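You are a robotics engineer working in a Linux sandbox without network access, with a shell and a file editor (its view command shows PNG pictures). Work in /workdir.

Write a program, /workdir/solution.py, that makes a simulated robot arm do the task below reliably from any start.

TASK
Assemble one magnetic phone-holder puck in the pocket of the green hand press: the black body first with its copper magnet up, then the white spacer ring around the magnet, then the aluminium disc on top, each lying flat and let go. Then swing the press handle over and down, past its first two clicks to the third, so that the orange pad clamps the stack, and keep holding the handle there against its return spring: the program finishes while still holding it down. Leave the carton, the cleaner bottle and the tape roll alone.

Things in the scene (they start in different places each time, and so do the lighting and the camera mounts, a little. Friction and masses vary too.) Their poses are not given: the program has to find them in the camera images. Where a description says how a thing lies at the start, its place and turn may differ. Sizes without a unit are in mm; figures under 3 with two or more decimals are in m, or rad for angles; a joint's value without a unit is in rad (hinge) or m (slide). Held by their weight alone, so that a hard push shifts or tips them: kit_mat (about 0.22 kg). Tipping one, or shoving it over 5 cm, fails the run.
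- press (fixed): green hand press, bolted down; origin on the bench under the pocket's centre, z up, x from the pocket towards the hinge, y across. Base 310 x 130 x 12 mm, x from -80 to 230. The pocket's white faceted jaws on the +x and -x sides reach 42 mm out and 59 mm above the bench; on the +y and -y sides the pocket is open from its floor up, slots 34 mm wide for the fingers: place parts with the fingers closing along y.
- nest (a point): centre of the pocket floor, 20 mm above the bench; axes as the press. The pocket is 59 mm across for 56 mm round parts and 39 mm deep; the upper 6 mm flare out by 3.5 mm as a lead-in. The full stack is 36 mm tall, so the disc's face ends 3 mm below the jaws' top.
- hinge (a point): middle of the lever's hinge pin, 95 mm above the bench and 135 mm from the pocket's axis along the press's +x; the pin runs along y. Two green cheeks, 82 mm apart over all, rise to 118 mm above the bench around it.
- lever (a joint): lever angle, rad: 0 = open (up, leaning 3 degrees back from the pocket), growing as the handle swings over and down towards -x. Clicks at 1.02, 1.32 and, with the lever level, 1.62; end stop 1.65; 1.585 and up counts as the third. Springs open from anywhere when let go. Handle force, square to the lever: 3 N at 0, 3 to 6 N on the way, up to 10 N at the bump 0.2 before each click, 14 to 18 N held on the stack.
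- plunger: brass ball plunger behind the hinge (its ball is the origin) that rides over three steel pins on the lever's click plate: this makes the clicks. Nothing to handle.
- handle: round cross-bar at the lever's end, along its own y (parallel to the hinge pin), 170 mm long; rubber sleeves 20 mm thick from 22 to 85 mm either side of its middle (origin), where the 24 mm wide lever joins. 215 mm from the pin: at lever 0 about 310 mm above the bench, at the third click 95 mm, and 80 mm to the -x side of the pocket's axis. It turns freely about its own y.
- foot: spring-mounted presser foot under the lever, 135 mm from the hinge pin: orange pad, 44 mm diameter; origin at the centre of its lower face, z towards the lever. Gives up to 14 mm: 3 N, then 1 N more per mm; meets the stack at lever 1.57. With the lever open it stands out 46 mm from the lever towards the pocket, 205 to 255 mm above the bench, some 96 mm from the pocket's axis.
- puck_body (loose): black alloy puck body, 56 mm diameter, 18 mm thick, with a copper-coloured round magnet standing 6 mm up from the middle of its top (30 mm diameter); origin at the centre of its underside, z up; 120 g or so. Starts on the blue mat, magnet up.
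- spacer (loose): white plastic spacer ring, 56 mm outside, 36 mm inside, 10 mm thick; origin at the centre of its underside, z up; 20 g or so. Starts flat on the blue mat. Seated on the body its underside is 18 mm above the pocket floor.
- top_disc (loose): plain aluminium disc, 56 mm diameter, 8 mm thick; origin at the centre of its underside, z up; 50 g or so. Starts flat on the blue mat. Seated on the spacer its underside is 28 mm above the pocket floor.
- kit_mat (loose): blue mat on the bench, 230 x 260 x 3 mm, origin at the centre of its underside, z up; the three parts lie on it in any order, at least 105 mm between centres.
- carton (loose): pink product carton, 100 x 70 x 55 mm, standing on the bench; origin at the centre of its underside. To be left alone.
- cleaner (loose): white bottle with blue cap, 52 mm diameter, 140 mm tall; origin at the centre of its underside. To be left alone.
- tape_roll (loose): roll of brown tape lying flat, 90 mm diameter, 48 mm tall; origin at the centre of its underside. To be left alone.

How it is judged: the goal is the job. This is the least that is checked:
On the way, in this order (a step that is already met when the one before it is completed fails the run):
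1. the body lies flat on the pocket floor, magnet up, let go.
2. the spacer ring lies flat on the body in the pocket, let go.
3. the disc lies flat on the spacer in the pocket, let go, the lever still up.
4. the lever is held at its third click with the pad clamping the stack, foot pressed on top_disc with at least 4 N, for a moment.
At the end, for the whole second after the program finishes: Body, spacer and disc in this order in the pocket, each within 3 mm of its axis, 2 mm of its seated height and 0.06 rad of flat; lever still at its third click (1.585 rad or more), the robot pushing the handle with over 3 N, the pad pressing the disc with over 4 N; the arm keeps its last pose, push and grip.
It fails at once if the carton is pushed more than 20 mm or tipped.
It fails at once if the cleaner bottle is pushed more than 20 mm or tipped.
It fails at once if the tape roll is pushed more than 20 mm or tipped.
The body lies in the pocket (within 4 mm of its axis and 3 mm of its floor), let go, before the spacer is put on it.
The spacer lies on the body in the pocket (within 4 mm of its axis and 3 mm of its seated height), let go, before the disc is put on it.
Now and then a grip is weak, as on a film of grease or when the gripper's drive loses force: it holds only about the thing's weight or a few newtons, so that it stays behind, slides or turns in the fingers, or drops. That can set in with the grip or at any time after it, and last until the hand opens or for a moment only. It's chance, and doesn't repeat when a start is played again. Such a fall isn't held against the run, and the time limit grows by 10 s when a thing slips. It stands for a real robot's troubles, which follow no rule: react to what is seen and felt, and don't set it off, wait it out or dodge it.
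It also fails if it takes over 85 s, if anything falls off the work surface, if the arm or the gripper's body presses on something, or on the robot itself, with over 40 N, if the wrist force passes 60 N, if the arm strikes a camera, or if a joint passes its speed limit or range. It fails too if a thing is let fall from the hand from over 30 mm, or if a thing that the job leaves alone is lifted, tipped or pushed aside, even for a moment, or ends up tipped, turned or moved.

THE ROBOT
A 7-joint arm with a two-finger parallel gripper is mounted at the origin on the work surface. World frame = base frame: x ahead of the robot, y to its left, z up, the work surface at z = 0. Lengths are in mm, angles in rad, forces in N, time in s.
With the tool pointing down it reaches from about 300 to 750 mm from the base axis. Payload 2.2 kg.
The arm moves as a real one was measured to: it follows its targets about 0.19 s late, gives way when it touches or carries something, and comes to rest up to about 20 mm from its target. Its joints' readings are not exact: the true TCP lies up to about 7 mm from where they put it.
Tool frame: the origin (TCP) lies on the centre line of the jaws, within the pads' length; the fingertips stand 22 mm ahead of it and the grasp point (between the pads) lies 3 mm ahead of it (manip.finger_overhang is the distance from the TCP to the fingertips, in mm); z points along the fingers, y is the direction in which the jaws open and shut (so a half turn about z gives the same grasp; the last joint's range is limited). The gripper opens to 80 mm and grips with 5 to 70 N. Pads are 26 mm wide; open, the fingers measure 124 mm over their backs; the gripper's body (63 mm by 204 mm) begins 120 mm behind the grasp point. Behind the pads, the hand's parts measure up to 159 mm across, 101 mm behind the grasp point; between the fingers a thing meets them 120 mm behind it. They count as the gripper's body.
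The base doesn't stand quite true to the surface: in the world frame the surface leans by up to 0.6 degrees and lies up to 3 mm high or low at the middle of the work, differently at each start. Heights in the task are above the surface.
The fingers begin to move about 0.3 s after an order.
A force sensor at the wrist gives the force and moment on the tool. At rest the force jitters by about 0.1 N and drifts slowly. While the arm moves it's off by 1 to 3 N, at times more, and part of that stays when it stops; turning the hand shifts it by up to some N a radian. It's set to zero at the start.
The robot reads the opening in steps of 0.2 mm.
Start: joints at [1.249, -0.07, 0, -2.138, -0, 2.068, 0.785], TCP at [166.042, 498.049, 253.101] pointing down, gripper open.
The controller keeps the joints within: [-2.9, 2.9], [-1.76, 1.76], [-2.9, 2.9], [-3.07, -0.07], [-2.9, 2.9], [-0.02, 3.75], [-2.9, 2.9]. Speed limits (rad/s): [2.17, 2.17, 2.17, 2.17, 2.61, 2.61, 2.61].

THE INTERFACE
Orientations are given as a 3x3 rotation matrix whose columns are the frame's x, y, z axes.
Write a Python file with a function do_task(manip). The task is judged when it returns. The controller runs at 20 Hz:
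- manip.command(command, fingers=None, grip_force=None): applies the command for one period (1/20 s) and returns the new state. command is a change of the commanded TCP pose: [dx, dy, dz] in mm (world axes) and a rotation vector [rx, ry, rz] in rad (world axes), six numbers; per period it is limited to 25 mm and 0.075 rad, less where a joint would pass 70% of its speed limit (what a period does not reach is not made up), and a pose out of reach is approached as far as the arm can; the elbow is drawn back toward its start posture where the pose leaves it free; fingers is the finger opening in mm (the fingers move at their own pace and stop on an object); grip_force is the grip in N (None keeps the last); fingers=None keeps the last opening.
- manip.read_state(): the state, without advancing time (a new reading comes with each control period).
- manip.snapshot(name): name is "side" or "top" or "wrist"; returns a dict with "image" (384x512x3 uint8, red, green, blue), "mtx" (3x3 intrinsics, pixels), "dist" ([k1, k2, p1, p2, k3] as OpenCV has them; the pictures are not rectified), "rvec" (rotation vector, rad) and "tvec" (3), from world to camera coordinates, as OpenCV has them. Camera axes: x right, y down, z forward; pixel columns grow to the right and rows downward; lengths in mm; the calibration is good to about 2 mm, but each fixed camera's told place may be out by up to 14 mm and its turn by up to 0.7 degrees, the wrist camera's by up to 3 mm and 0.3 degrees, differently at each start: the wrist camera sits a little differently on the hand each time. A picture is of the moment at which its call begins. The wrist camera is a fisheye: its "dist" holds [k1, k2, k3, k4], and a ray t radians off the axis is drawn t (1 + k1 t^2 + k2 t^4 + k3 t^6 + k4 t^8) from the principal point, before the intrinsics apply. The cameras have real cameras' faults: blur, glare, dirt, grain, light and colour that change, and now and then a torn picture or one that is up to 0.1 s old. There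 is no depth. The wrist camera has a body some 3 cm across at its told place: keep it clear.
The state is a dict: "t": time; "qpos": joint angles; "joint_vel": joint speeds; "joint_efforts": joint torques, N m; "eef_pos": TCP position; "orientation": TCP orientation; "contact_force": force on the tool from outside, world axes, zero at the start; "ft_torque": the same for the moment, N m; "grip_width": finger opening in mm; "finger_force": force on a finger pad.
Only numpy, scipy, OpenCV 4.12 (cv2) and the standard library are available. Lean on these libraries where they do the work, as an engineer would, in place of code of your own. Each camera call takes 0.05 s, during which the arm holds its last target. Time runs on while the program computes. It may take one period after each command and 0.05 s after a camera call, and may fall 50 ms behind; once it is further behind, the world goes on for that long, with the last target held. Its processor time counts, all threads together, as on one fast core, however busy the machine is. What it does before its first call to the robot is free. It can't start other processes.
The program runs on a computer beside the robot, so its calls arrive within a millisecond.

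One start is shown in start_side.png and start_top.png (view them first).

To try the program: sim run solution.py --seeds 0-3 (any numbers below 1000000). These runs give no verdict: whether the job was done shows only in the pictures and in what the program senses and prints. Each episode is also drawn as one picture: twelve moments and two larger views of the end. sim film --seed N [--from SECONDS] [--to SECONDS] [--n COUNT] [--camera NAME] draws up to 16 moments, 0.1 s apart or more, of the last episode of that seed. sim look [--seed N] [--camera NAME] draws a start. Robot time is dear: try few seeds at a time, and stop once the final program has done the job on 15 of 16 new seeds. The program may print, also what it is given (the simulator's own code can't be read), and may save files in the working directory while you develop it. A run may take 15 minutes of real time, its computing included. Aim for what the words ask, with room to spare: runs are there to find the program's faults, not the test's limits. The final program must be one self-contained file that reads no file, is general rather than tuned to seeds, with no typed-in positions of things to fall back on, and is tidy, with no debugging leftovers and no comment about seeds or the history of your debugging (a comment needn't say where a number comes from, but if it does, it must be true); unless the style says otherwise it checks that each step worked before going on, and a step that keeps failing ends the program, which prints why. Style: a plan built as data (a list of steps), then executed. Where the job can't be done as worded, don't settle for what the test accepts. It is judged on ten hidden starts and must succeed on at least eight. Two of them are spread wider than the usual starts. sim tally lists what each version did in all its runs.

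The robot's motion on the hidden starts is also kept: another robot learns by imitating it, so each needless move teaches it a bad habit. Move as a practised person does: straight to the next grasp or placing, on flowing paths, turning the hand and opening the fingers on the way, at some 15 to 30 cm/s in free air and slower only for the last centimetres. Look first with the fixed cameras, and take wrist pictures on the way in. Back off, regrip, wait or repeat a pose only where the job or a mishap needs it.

View /workdir/start_side.png

View /workdir/start_top.png

```bash
cd /workdir; ls -la; sim --help; sim run --help; sim look --help; sim film --help; nproc; python3 -c "import cv2,scipy,numpy;print(cv2.__version__,scipy.__version__,numpy.__version__)"
```

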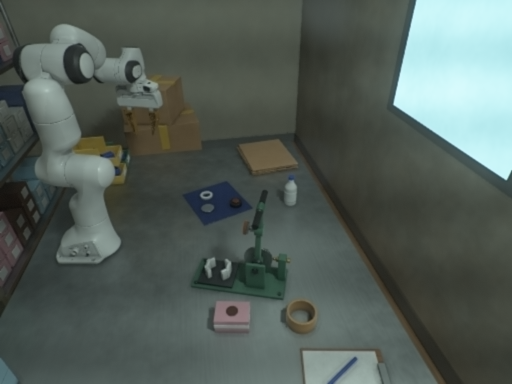

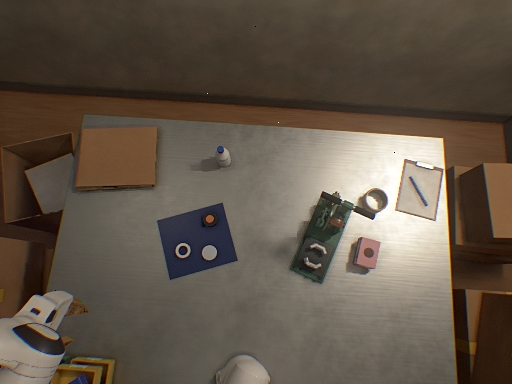

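```text
total 424
drwxr-xr-x  3 agent agent   4096 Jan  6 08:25 .
drwxr-xr-x 23 root  root    4096 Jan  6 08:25 ..
drwxr-xr-x  2 agent agent   4096 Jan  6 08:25 pics
-rw-r--r--  1 agent agent 188198 Jan  1  1970 start_side.png
-rw-r--r--  1 agent agent 231275 Jan  1  1970 start_top.png
usage: sim [-h] {run,look,film,tally} ...

positional arguments:
  {run,look,film,tally}

options:
  -h, --help            show this help message and exit
usage: sim run [-h] [--seeds SEEDS] [--film] program

positional arguments:
  program

options:
  -h, --help     show this help message and exit
  --seeds SEEDS
  --film
usage: sim look [-h] [--seed SEED] [--camera CAMERA]

options:
  -h, --help       show this help message and exit
  --seed SEED
  --camera CAMERA
usage: sim film [-h] [--seed SEED] [--from START] [--to STOP] [--n N]
                [--camera CAMERA]

options:
  -h, --help       show this help message and exit
  --seed SEED
  --from START
  --to STOP
  --n N
  --camera CAMERA
4
4.12.0 1.16.1 2.3.5
```

```bash
cd /workdir; for s in 0 1; do sim look --seed $s; done; sim look --seed 0 --camera wrist; ls -la pics; sim tally; python3 -c "import matplotlib" ; pip list 2>/dev/null
```

```text
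picture: /workdir/pics/look_1.png
picture: /workdir/pics/look_2.png
picture: /workdir/pics/look_3.png
total 612
drwxr-xr-x 2 agent agent   4096 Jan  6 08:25 .
drwxr-xr-x 3 agent agent   4096 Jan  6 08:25 ..
-rw-r--r-- 1 agent agent 203072 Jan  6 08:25 look_1.png
-rw-r--r-- 1 agent agent 195806 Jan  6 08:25 look_2.png
-rw-r--r-- 1 agent agent 215937 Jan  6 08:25 look_3.png
no runs yet
Traceback (most recent call last):
  File "<string>", line 1, in <module>
    import matplotlib
ModuleNotFoundError: No module named 'matplotlib'
```

View /workdir/pics/look_1.png

View /workdir/pics/look_2.png

View /workdir/pics/look_3.png

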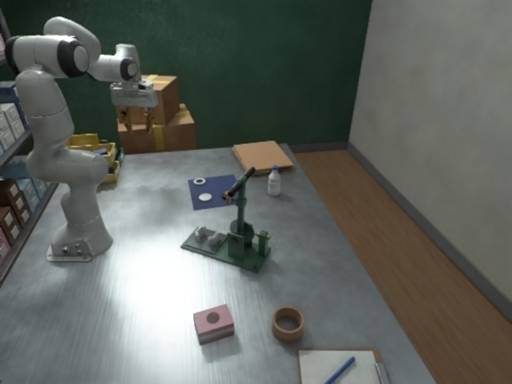

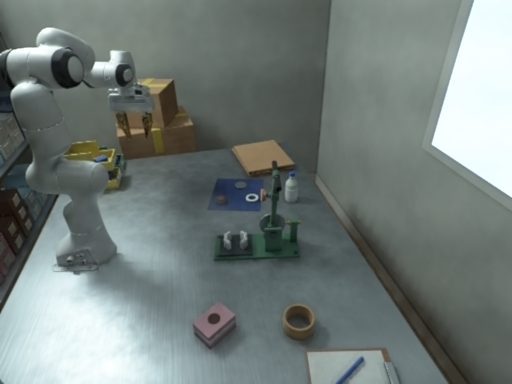

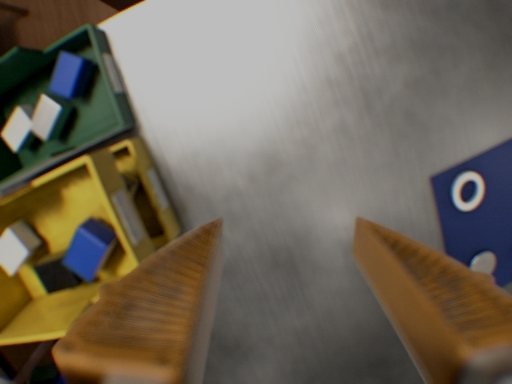

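```bash
cd /workdir; mkdir -p dev data; for s in $(seq 0 11); do sim look --seed $s --camera top; done > /tmp/l.txt; cat /tmp/l.txt | tail -2
python3 - <<'E'
import cv2,numpy as np
fs=[l.split()[-1] for l in open('/tmp/l.txt')]
im=[cv2.imread(f) for f in fs]
cv2.imwrite('dev/tops.png',np.vstack([np.hstack(im[i*3:i*3+3]) for i in range(4)]))
E
cat > dev/snap.py <<'E'
import pickle, time, numpy as np
def do_task(manip):
    d={n:manip.snapshot(n) for n in ("top","side","wrist")}
    d['state']=manip.read_state()
    for n in ("top","side","wrist"):
        print(n,{k:np.round(v,4).tolist() for k,v in d[n].items() if k!='image'})
    print(d['state']); print([a for a in dir(manip) if not a.startswith('_')], manip.finger_overhang)
    import os
    print(os.getcwd())
    pickle.dump(d,open('/workdir/data/snap_%d.pkl'%int(time.time()*1000),'wb'))
E
sim run dev/snap.py --seeds 0; ls data
```

View /workdir/dev/tops.png

```text
picture: /workdir/pics/look_14.png
picture: /workdir/pics/look_15.png
seed 0: ran (1.45 s)
  peaks (forces smoothed over 0.04 s; joint_speed as a share of its limit): {'wrist_N': 0.03, 'joint_speed': 0.0}
  printed:
    top {'mtx': [[345.12, 0.0, 263.2173], [0.0, 344.7467, 191.98], [0.0, 0.0, 1.0]], 'dist': [-0.0546, 0.0642, 0.0003, -0.0, -0.0207], 'rvec': [2.0704, -2.136, 0.2259], 'tvec': [-20.6674, 639.5411, 1200.7328]}
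    side {'mtx': [[342.1653, 0.0, 255.5], [0.0, 342.1653, 191.5], [0.0, 0.0, 1.0]], 'dist': [-0.05, 0.06, 0.0, 0.0, 0.0], 'rvec': [2.1275, -0.2023, 0.1117], 'tvec': [-601.5949, 202.2252, 1268.9143]}
    wrist {'mtx': [[335.44, 0.0, 255.5], [0.0, 335.2, 191.5], [0.0, 0.0, 1.0]], 'dist': [-0.012, 0.0, 0.0, 0.0], 'rvec': [-2.8458, 0.4609, 0.0595], 'tvec': [16.3941, 474.1546, 554.7825]}
    {'t': 0.15, 'qpos': array([ 1.24897110e+00, -6.58231474e-02, -6.03093893e-06, -2.13796160e+00,
           -3.40753323e-06,  2.06803955e+00,  7.85010820e-01]), 'joint_vel': array([-9.96022351e-04,  1.59560731e-04,  2.88334312e-04, -3.18719009e-05,
            2.17768712e-04, -2.22770169e-04,  9.20965324e-04]), 'joint_efforts': array([ -0.08900199, -28.64637814,  -0.07603721,  22.93368625,
             0.58403458,   2.58673351,   0.06698363]), 'eef_pos': array([165.97807407, 497.7981372 , 250.87979469]), 'orientation': array([[ 3.16310376e-01,  9.48654875e-01, -1.29403008e-03],
           [ 9.48646902e-01, -3.16313022e-01, -3.88926061e-03],
           [-4.09888461e-03,  2.63585593e-06, -9.99991600e-01]]), 'contact_force': array([ 0.0140764 ,  0.06201033, -0.01519152]), 'ft_torque': array([-0.00344217, -0.01034113,  0.00380518]), 'finger_force': 0.0, 'grip_width': 80.456}
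    ['MotionError', 'command', 'finger_overhang', 'read_state', 'snapshot'] 22.0
    /workdir
1 run
snap_1799224053559.pkl
```

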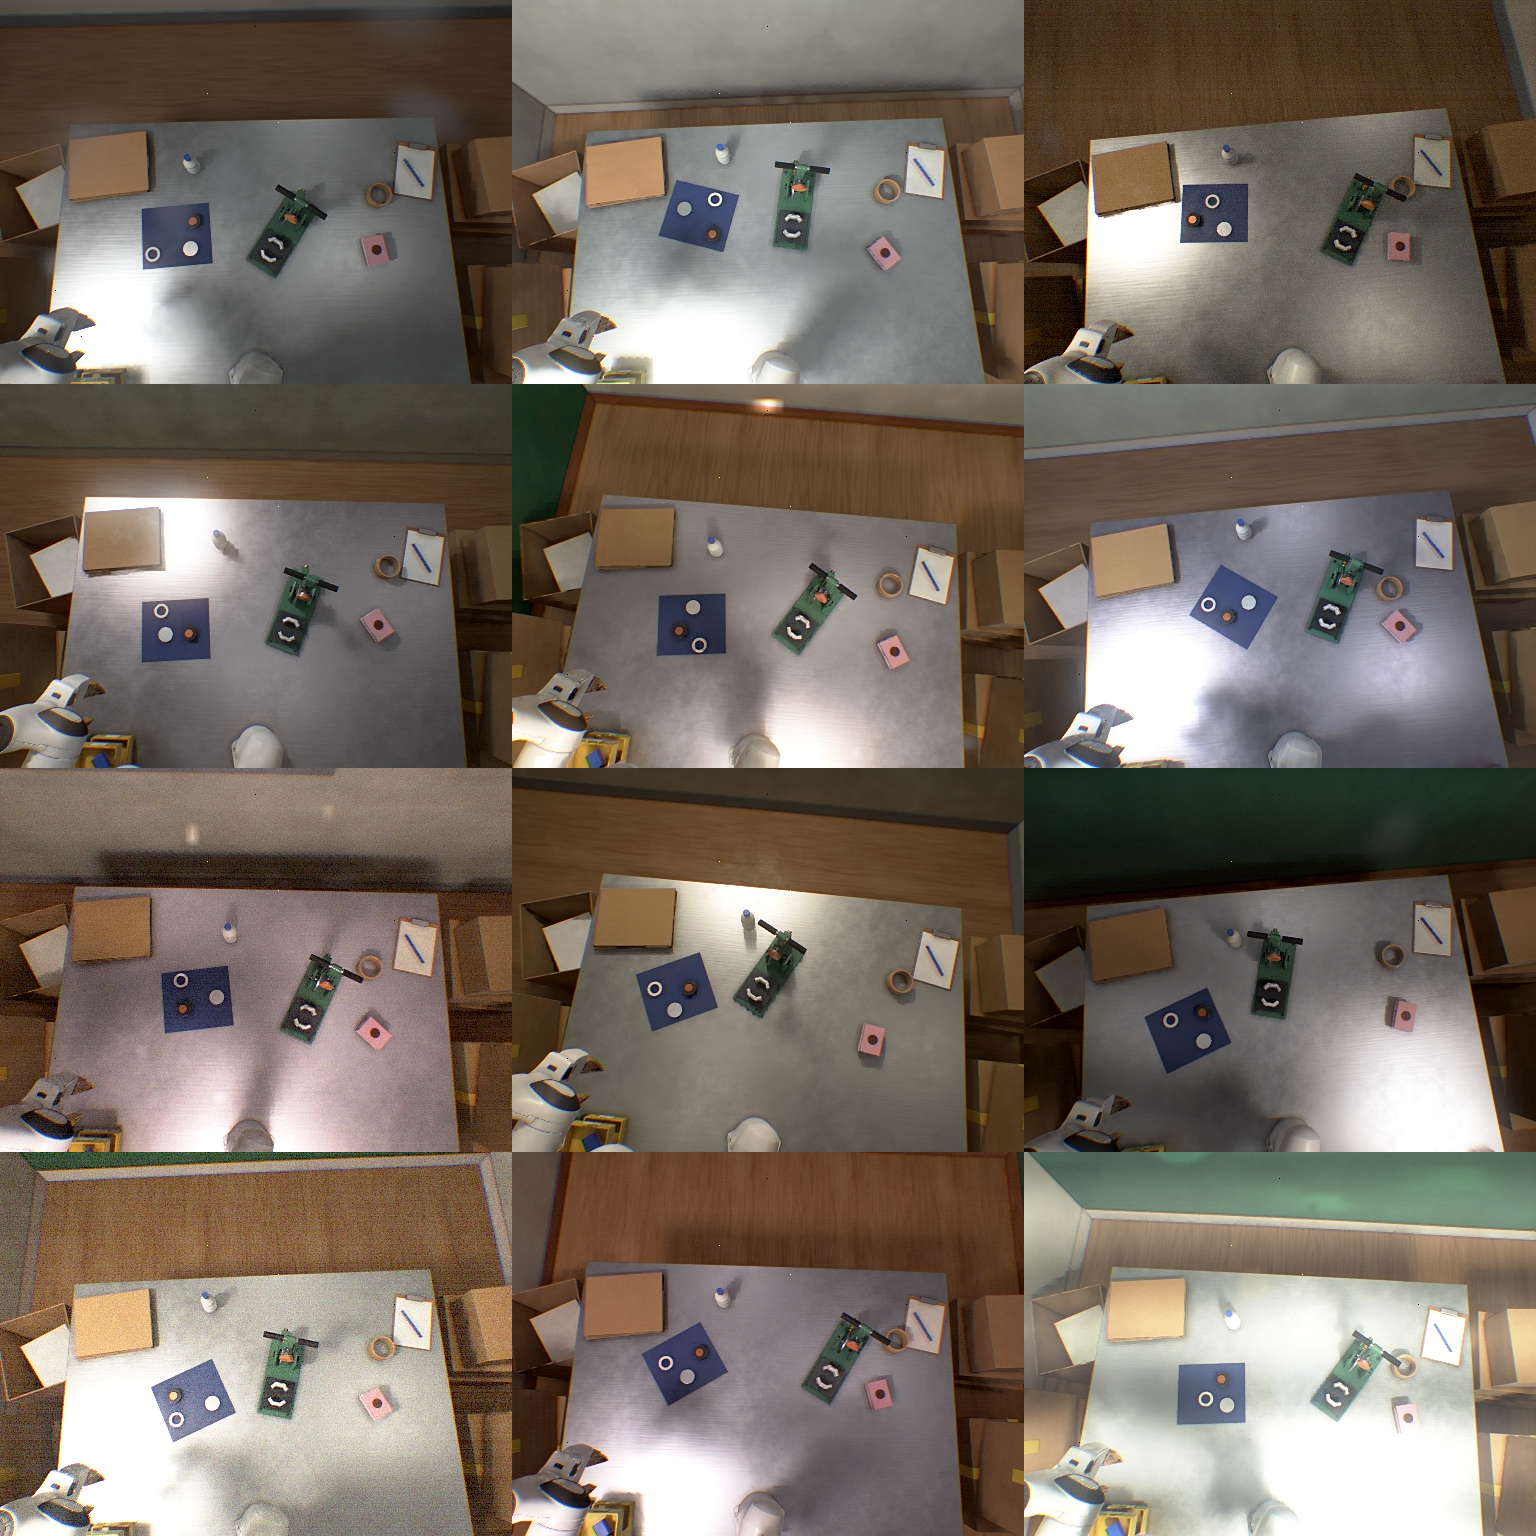

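```bash
cd /workdir; cat > dev/snap.py <<'E'
import pickle, time, numpy as np
def do_task(manip):
    d={n:manip.snapshot(n) for n in ("top","side","wrist")}
    d['top2']=manip.snapshot('top')
    d['state']=manip.read_state()
    fn='/workdir/data/snap_%d.pkl'%int(time.time()*1000)
    print(fn)
    pickle.dump(d,open(fn,'wb'))
E
rm data/*; sim run dev/snap.py --seeds 0-15 > /tmp/o.txt; python3 - <<'E'
import re,os,pickle,cv2,numpy as np
t=open('/tmp/o.txt').read()
for s,f in re.findall(r'seed (\d+):.*?(/workdir/data/snap_\d+.pkl)',t,re.S):
    os.rename(f,'data/s%s.pkl'%s)
np.set_printoptions(precision=3,suppress=True)
for s in range(16):
    d=pickle.load(open('data/s%d.pkl'%s,'rb')); st=d['state']
    o=[]
    for n in ('top','side','wrist'):
        R=cv2.Rodrigues(np.array(d[n]['rvec'],float))[0]; c=-R.T@np.array(d[n]['tvec']); o.append(c)
    print(s,o[0],o[1],st['orientation'].T@(c-st['eef_pos']),st['eef_pos'], cv2.Rodrigues(st['orientation'].T@R.T)[0].ravel(), d['wrist']['mtx'][0][0])
print(st['orientation'].T@R.T)
E
tail -8 /tmp/o.txt; ls pics
```

```text
0 [ 362.424  -42.654 1310.736] [  408.825 -1060.207   849.575] [  76.002  -17.188 -162.819] [165.974 497.798 250.88 ] [-0.203 -0.201  1.561] 335.44000000000005
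1 [ 345.762  -21.041 1324.809] [  415.666 -1041.489   869.958] [  76.008  -17.193 -162.826] [165.97  497.788 250.86 ] [-0.203 -0.201  1.561] 335.44000000000005
2 [ 350.889  -17.91  1336.104] [  405.398 -1039.26    883.213] [  76.012  -17.201 -162.793] [165.98  497.793 250.893] [-0.203 -0.201  1.561] 335.44000000000005
3 [ 352.099  -28.777 1331.516] [  379.577 -1026.396   849.702] [  76.002  -17.166 -162.809] [165.956 497.812 250.886] [-0.203 -0.201  1.561] 335.44000000000005
4 [ 345.28   -33.693 1327.205] [  428.943 -1070.299   888.588] [  76.004  -17.191 -162.809] [165.97  497.793 250.875] [-0.203 -0.201  1.561] 335.44000000000005
5 [ 349.146  -23.811 1311.962] [  387.256 -1053.561   868.248] [  76.008  -17.171 -162.814] [165.957 497.805 250.878] [-0.203 -0.201  1.561] 335.44000000000005
6 [ 381.962  -38.836 1324.809] [  411.776 -1048.913   874.156] [  76.005  -17.18  -162.807] [165.965 497.804 250.879] [-0.203 -0.201  1.561] 335.44000000000005
7 [ 323.45   -46.051 1308.903] [  384.188 -1062.364   869.956] [  75.999  -17.179 -162.799] [165.965 497.806 250.892] [-0.203 -0.201  1.561] 335.44000000000005
8 [ 375.341  -18.627 1325.907] [  424.181 -1057.49    898.04 ] [  76.017  -17.182 -162.831] [165.958 497.787 250.851] [-0.203 -0.201  1.561] 335.44000000000005
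9 [ 363.337  -15.851 1332.263] [  426.186 -1033.241   876.643] [  76.004  -17.197 -162.77 ] [165.977 497.807 250.899] [-0.203 -0.201  1.561] 335.44000000000005
10 [ 385.449  -43.934 1337.665] [  431.191 -1033.128   895.788] [  76.003  -17.165 -162.799] [165.95 497.81 250.89] [-0.203 -0.201  1.561] 335.44000000000005
11 [ 336.364  -28.304 1332.93 ] [  414.76  -1055.344   903.845] [  76.002  -17.164 -162.779] [165.956 497.816 250.892] [-0.203 -0.201  1.561] 335.44000000000005
12 [ 345.673  -10.46  1316.222] [  383.019 -1027.632   895.971] [  76.008  -17.155 -162.813] [165.944 497.81  250.874] [-0.203 -0.201  1.561] 335.44000000000005
13 [ 380.893  -28.077 1337.47 ] [  400.365 -1051.336   889.191] [  76.008  -17.136 -162.815] [165.929 497.805 250.867] [-0.203 -0.201  1.561] 335.44000000000005
14 [ 362.822  -12.799 1323.242] [  394.784 -1054.961   874.546] [  76.008  -17.168 -162.818] [165.958 497.799 250.87 ] [-0.203 -0.201  1.561] 335.44000000000005
15 [ 348.376  -31.64  1331.181] [  401.324 -1046.158   873.929] [  76.006  -17.179 -162.817] [165.967 497.805 250.882] [-0.203 -0.201  1.561] 335.44000000000005
[[ 0.001 -0.967 -0.254]
 [ 1.     0.001  0.001]
 [-0.001 -0.254  0.967]]
  peaks (forces smoothed over 0.04 s; joint_speed as a share of its limit): {'wrist_N': 0.03, 'joint_speed': 0.0}
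  printed:
    /workdir/data/snap_1799224126877.pkl
seed 15: ran (1.5 s)
  peaks (forces smoothed over 0.04 s; joint_speed as a share of its limit): {'wrist_N': 0.02, 'joint_speed': 0.0}
  printed:
    /workdir/data/snap_1799224128268.pkl
16 run
look_1.png
look_10.png
look_11.png
look_12.png
look_13.png
look_14.png
look_15.png
look_2.png
look_3.png
look_4.png
look_5.png
look_6.png
look_7.png
look_8.png
look_9.png
```

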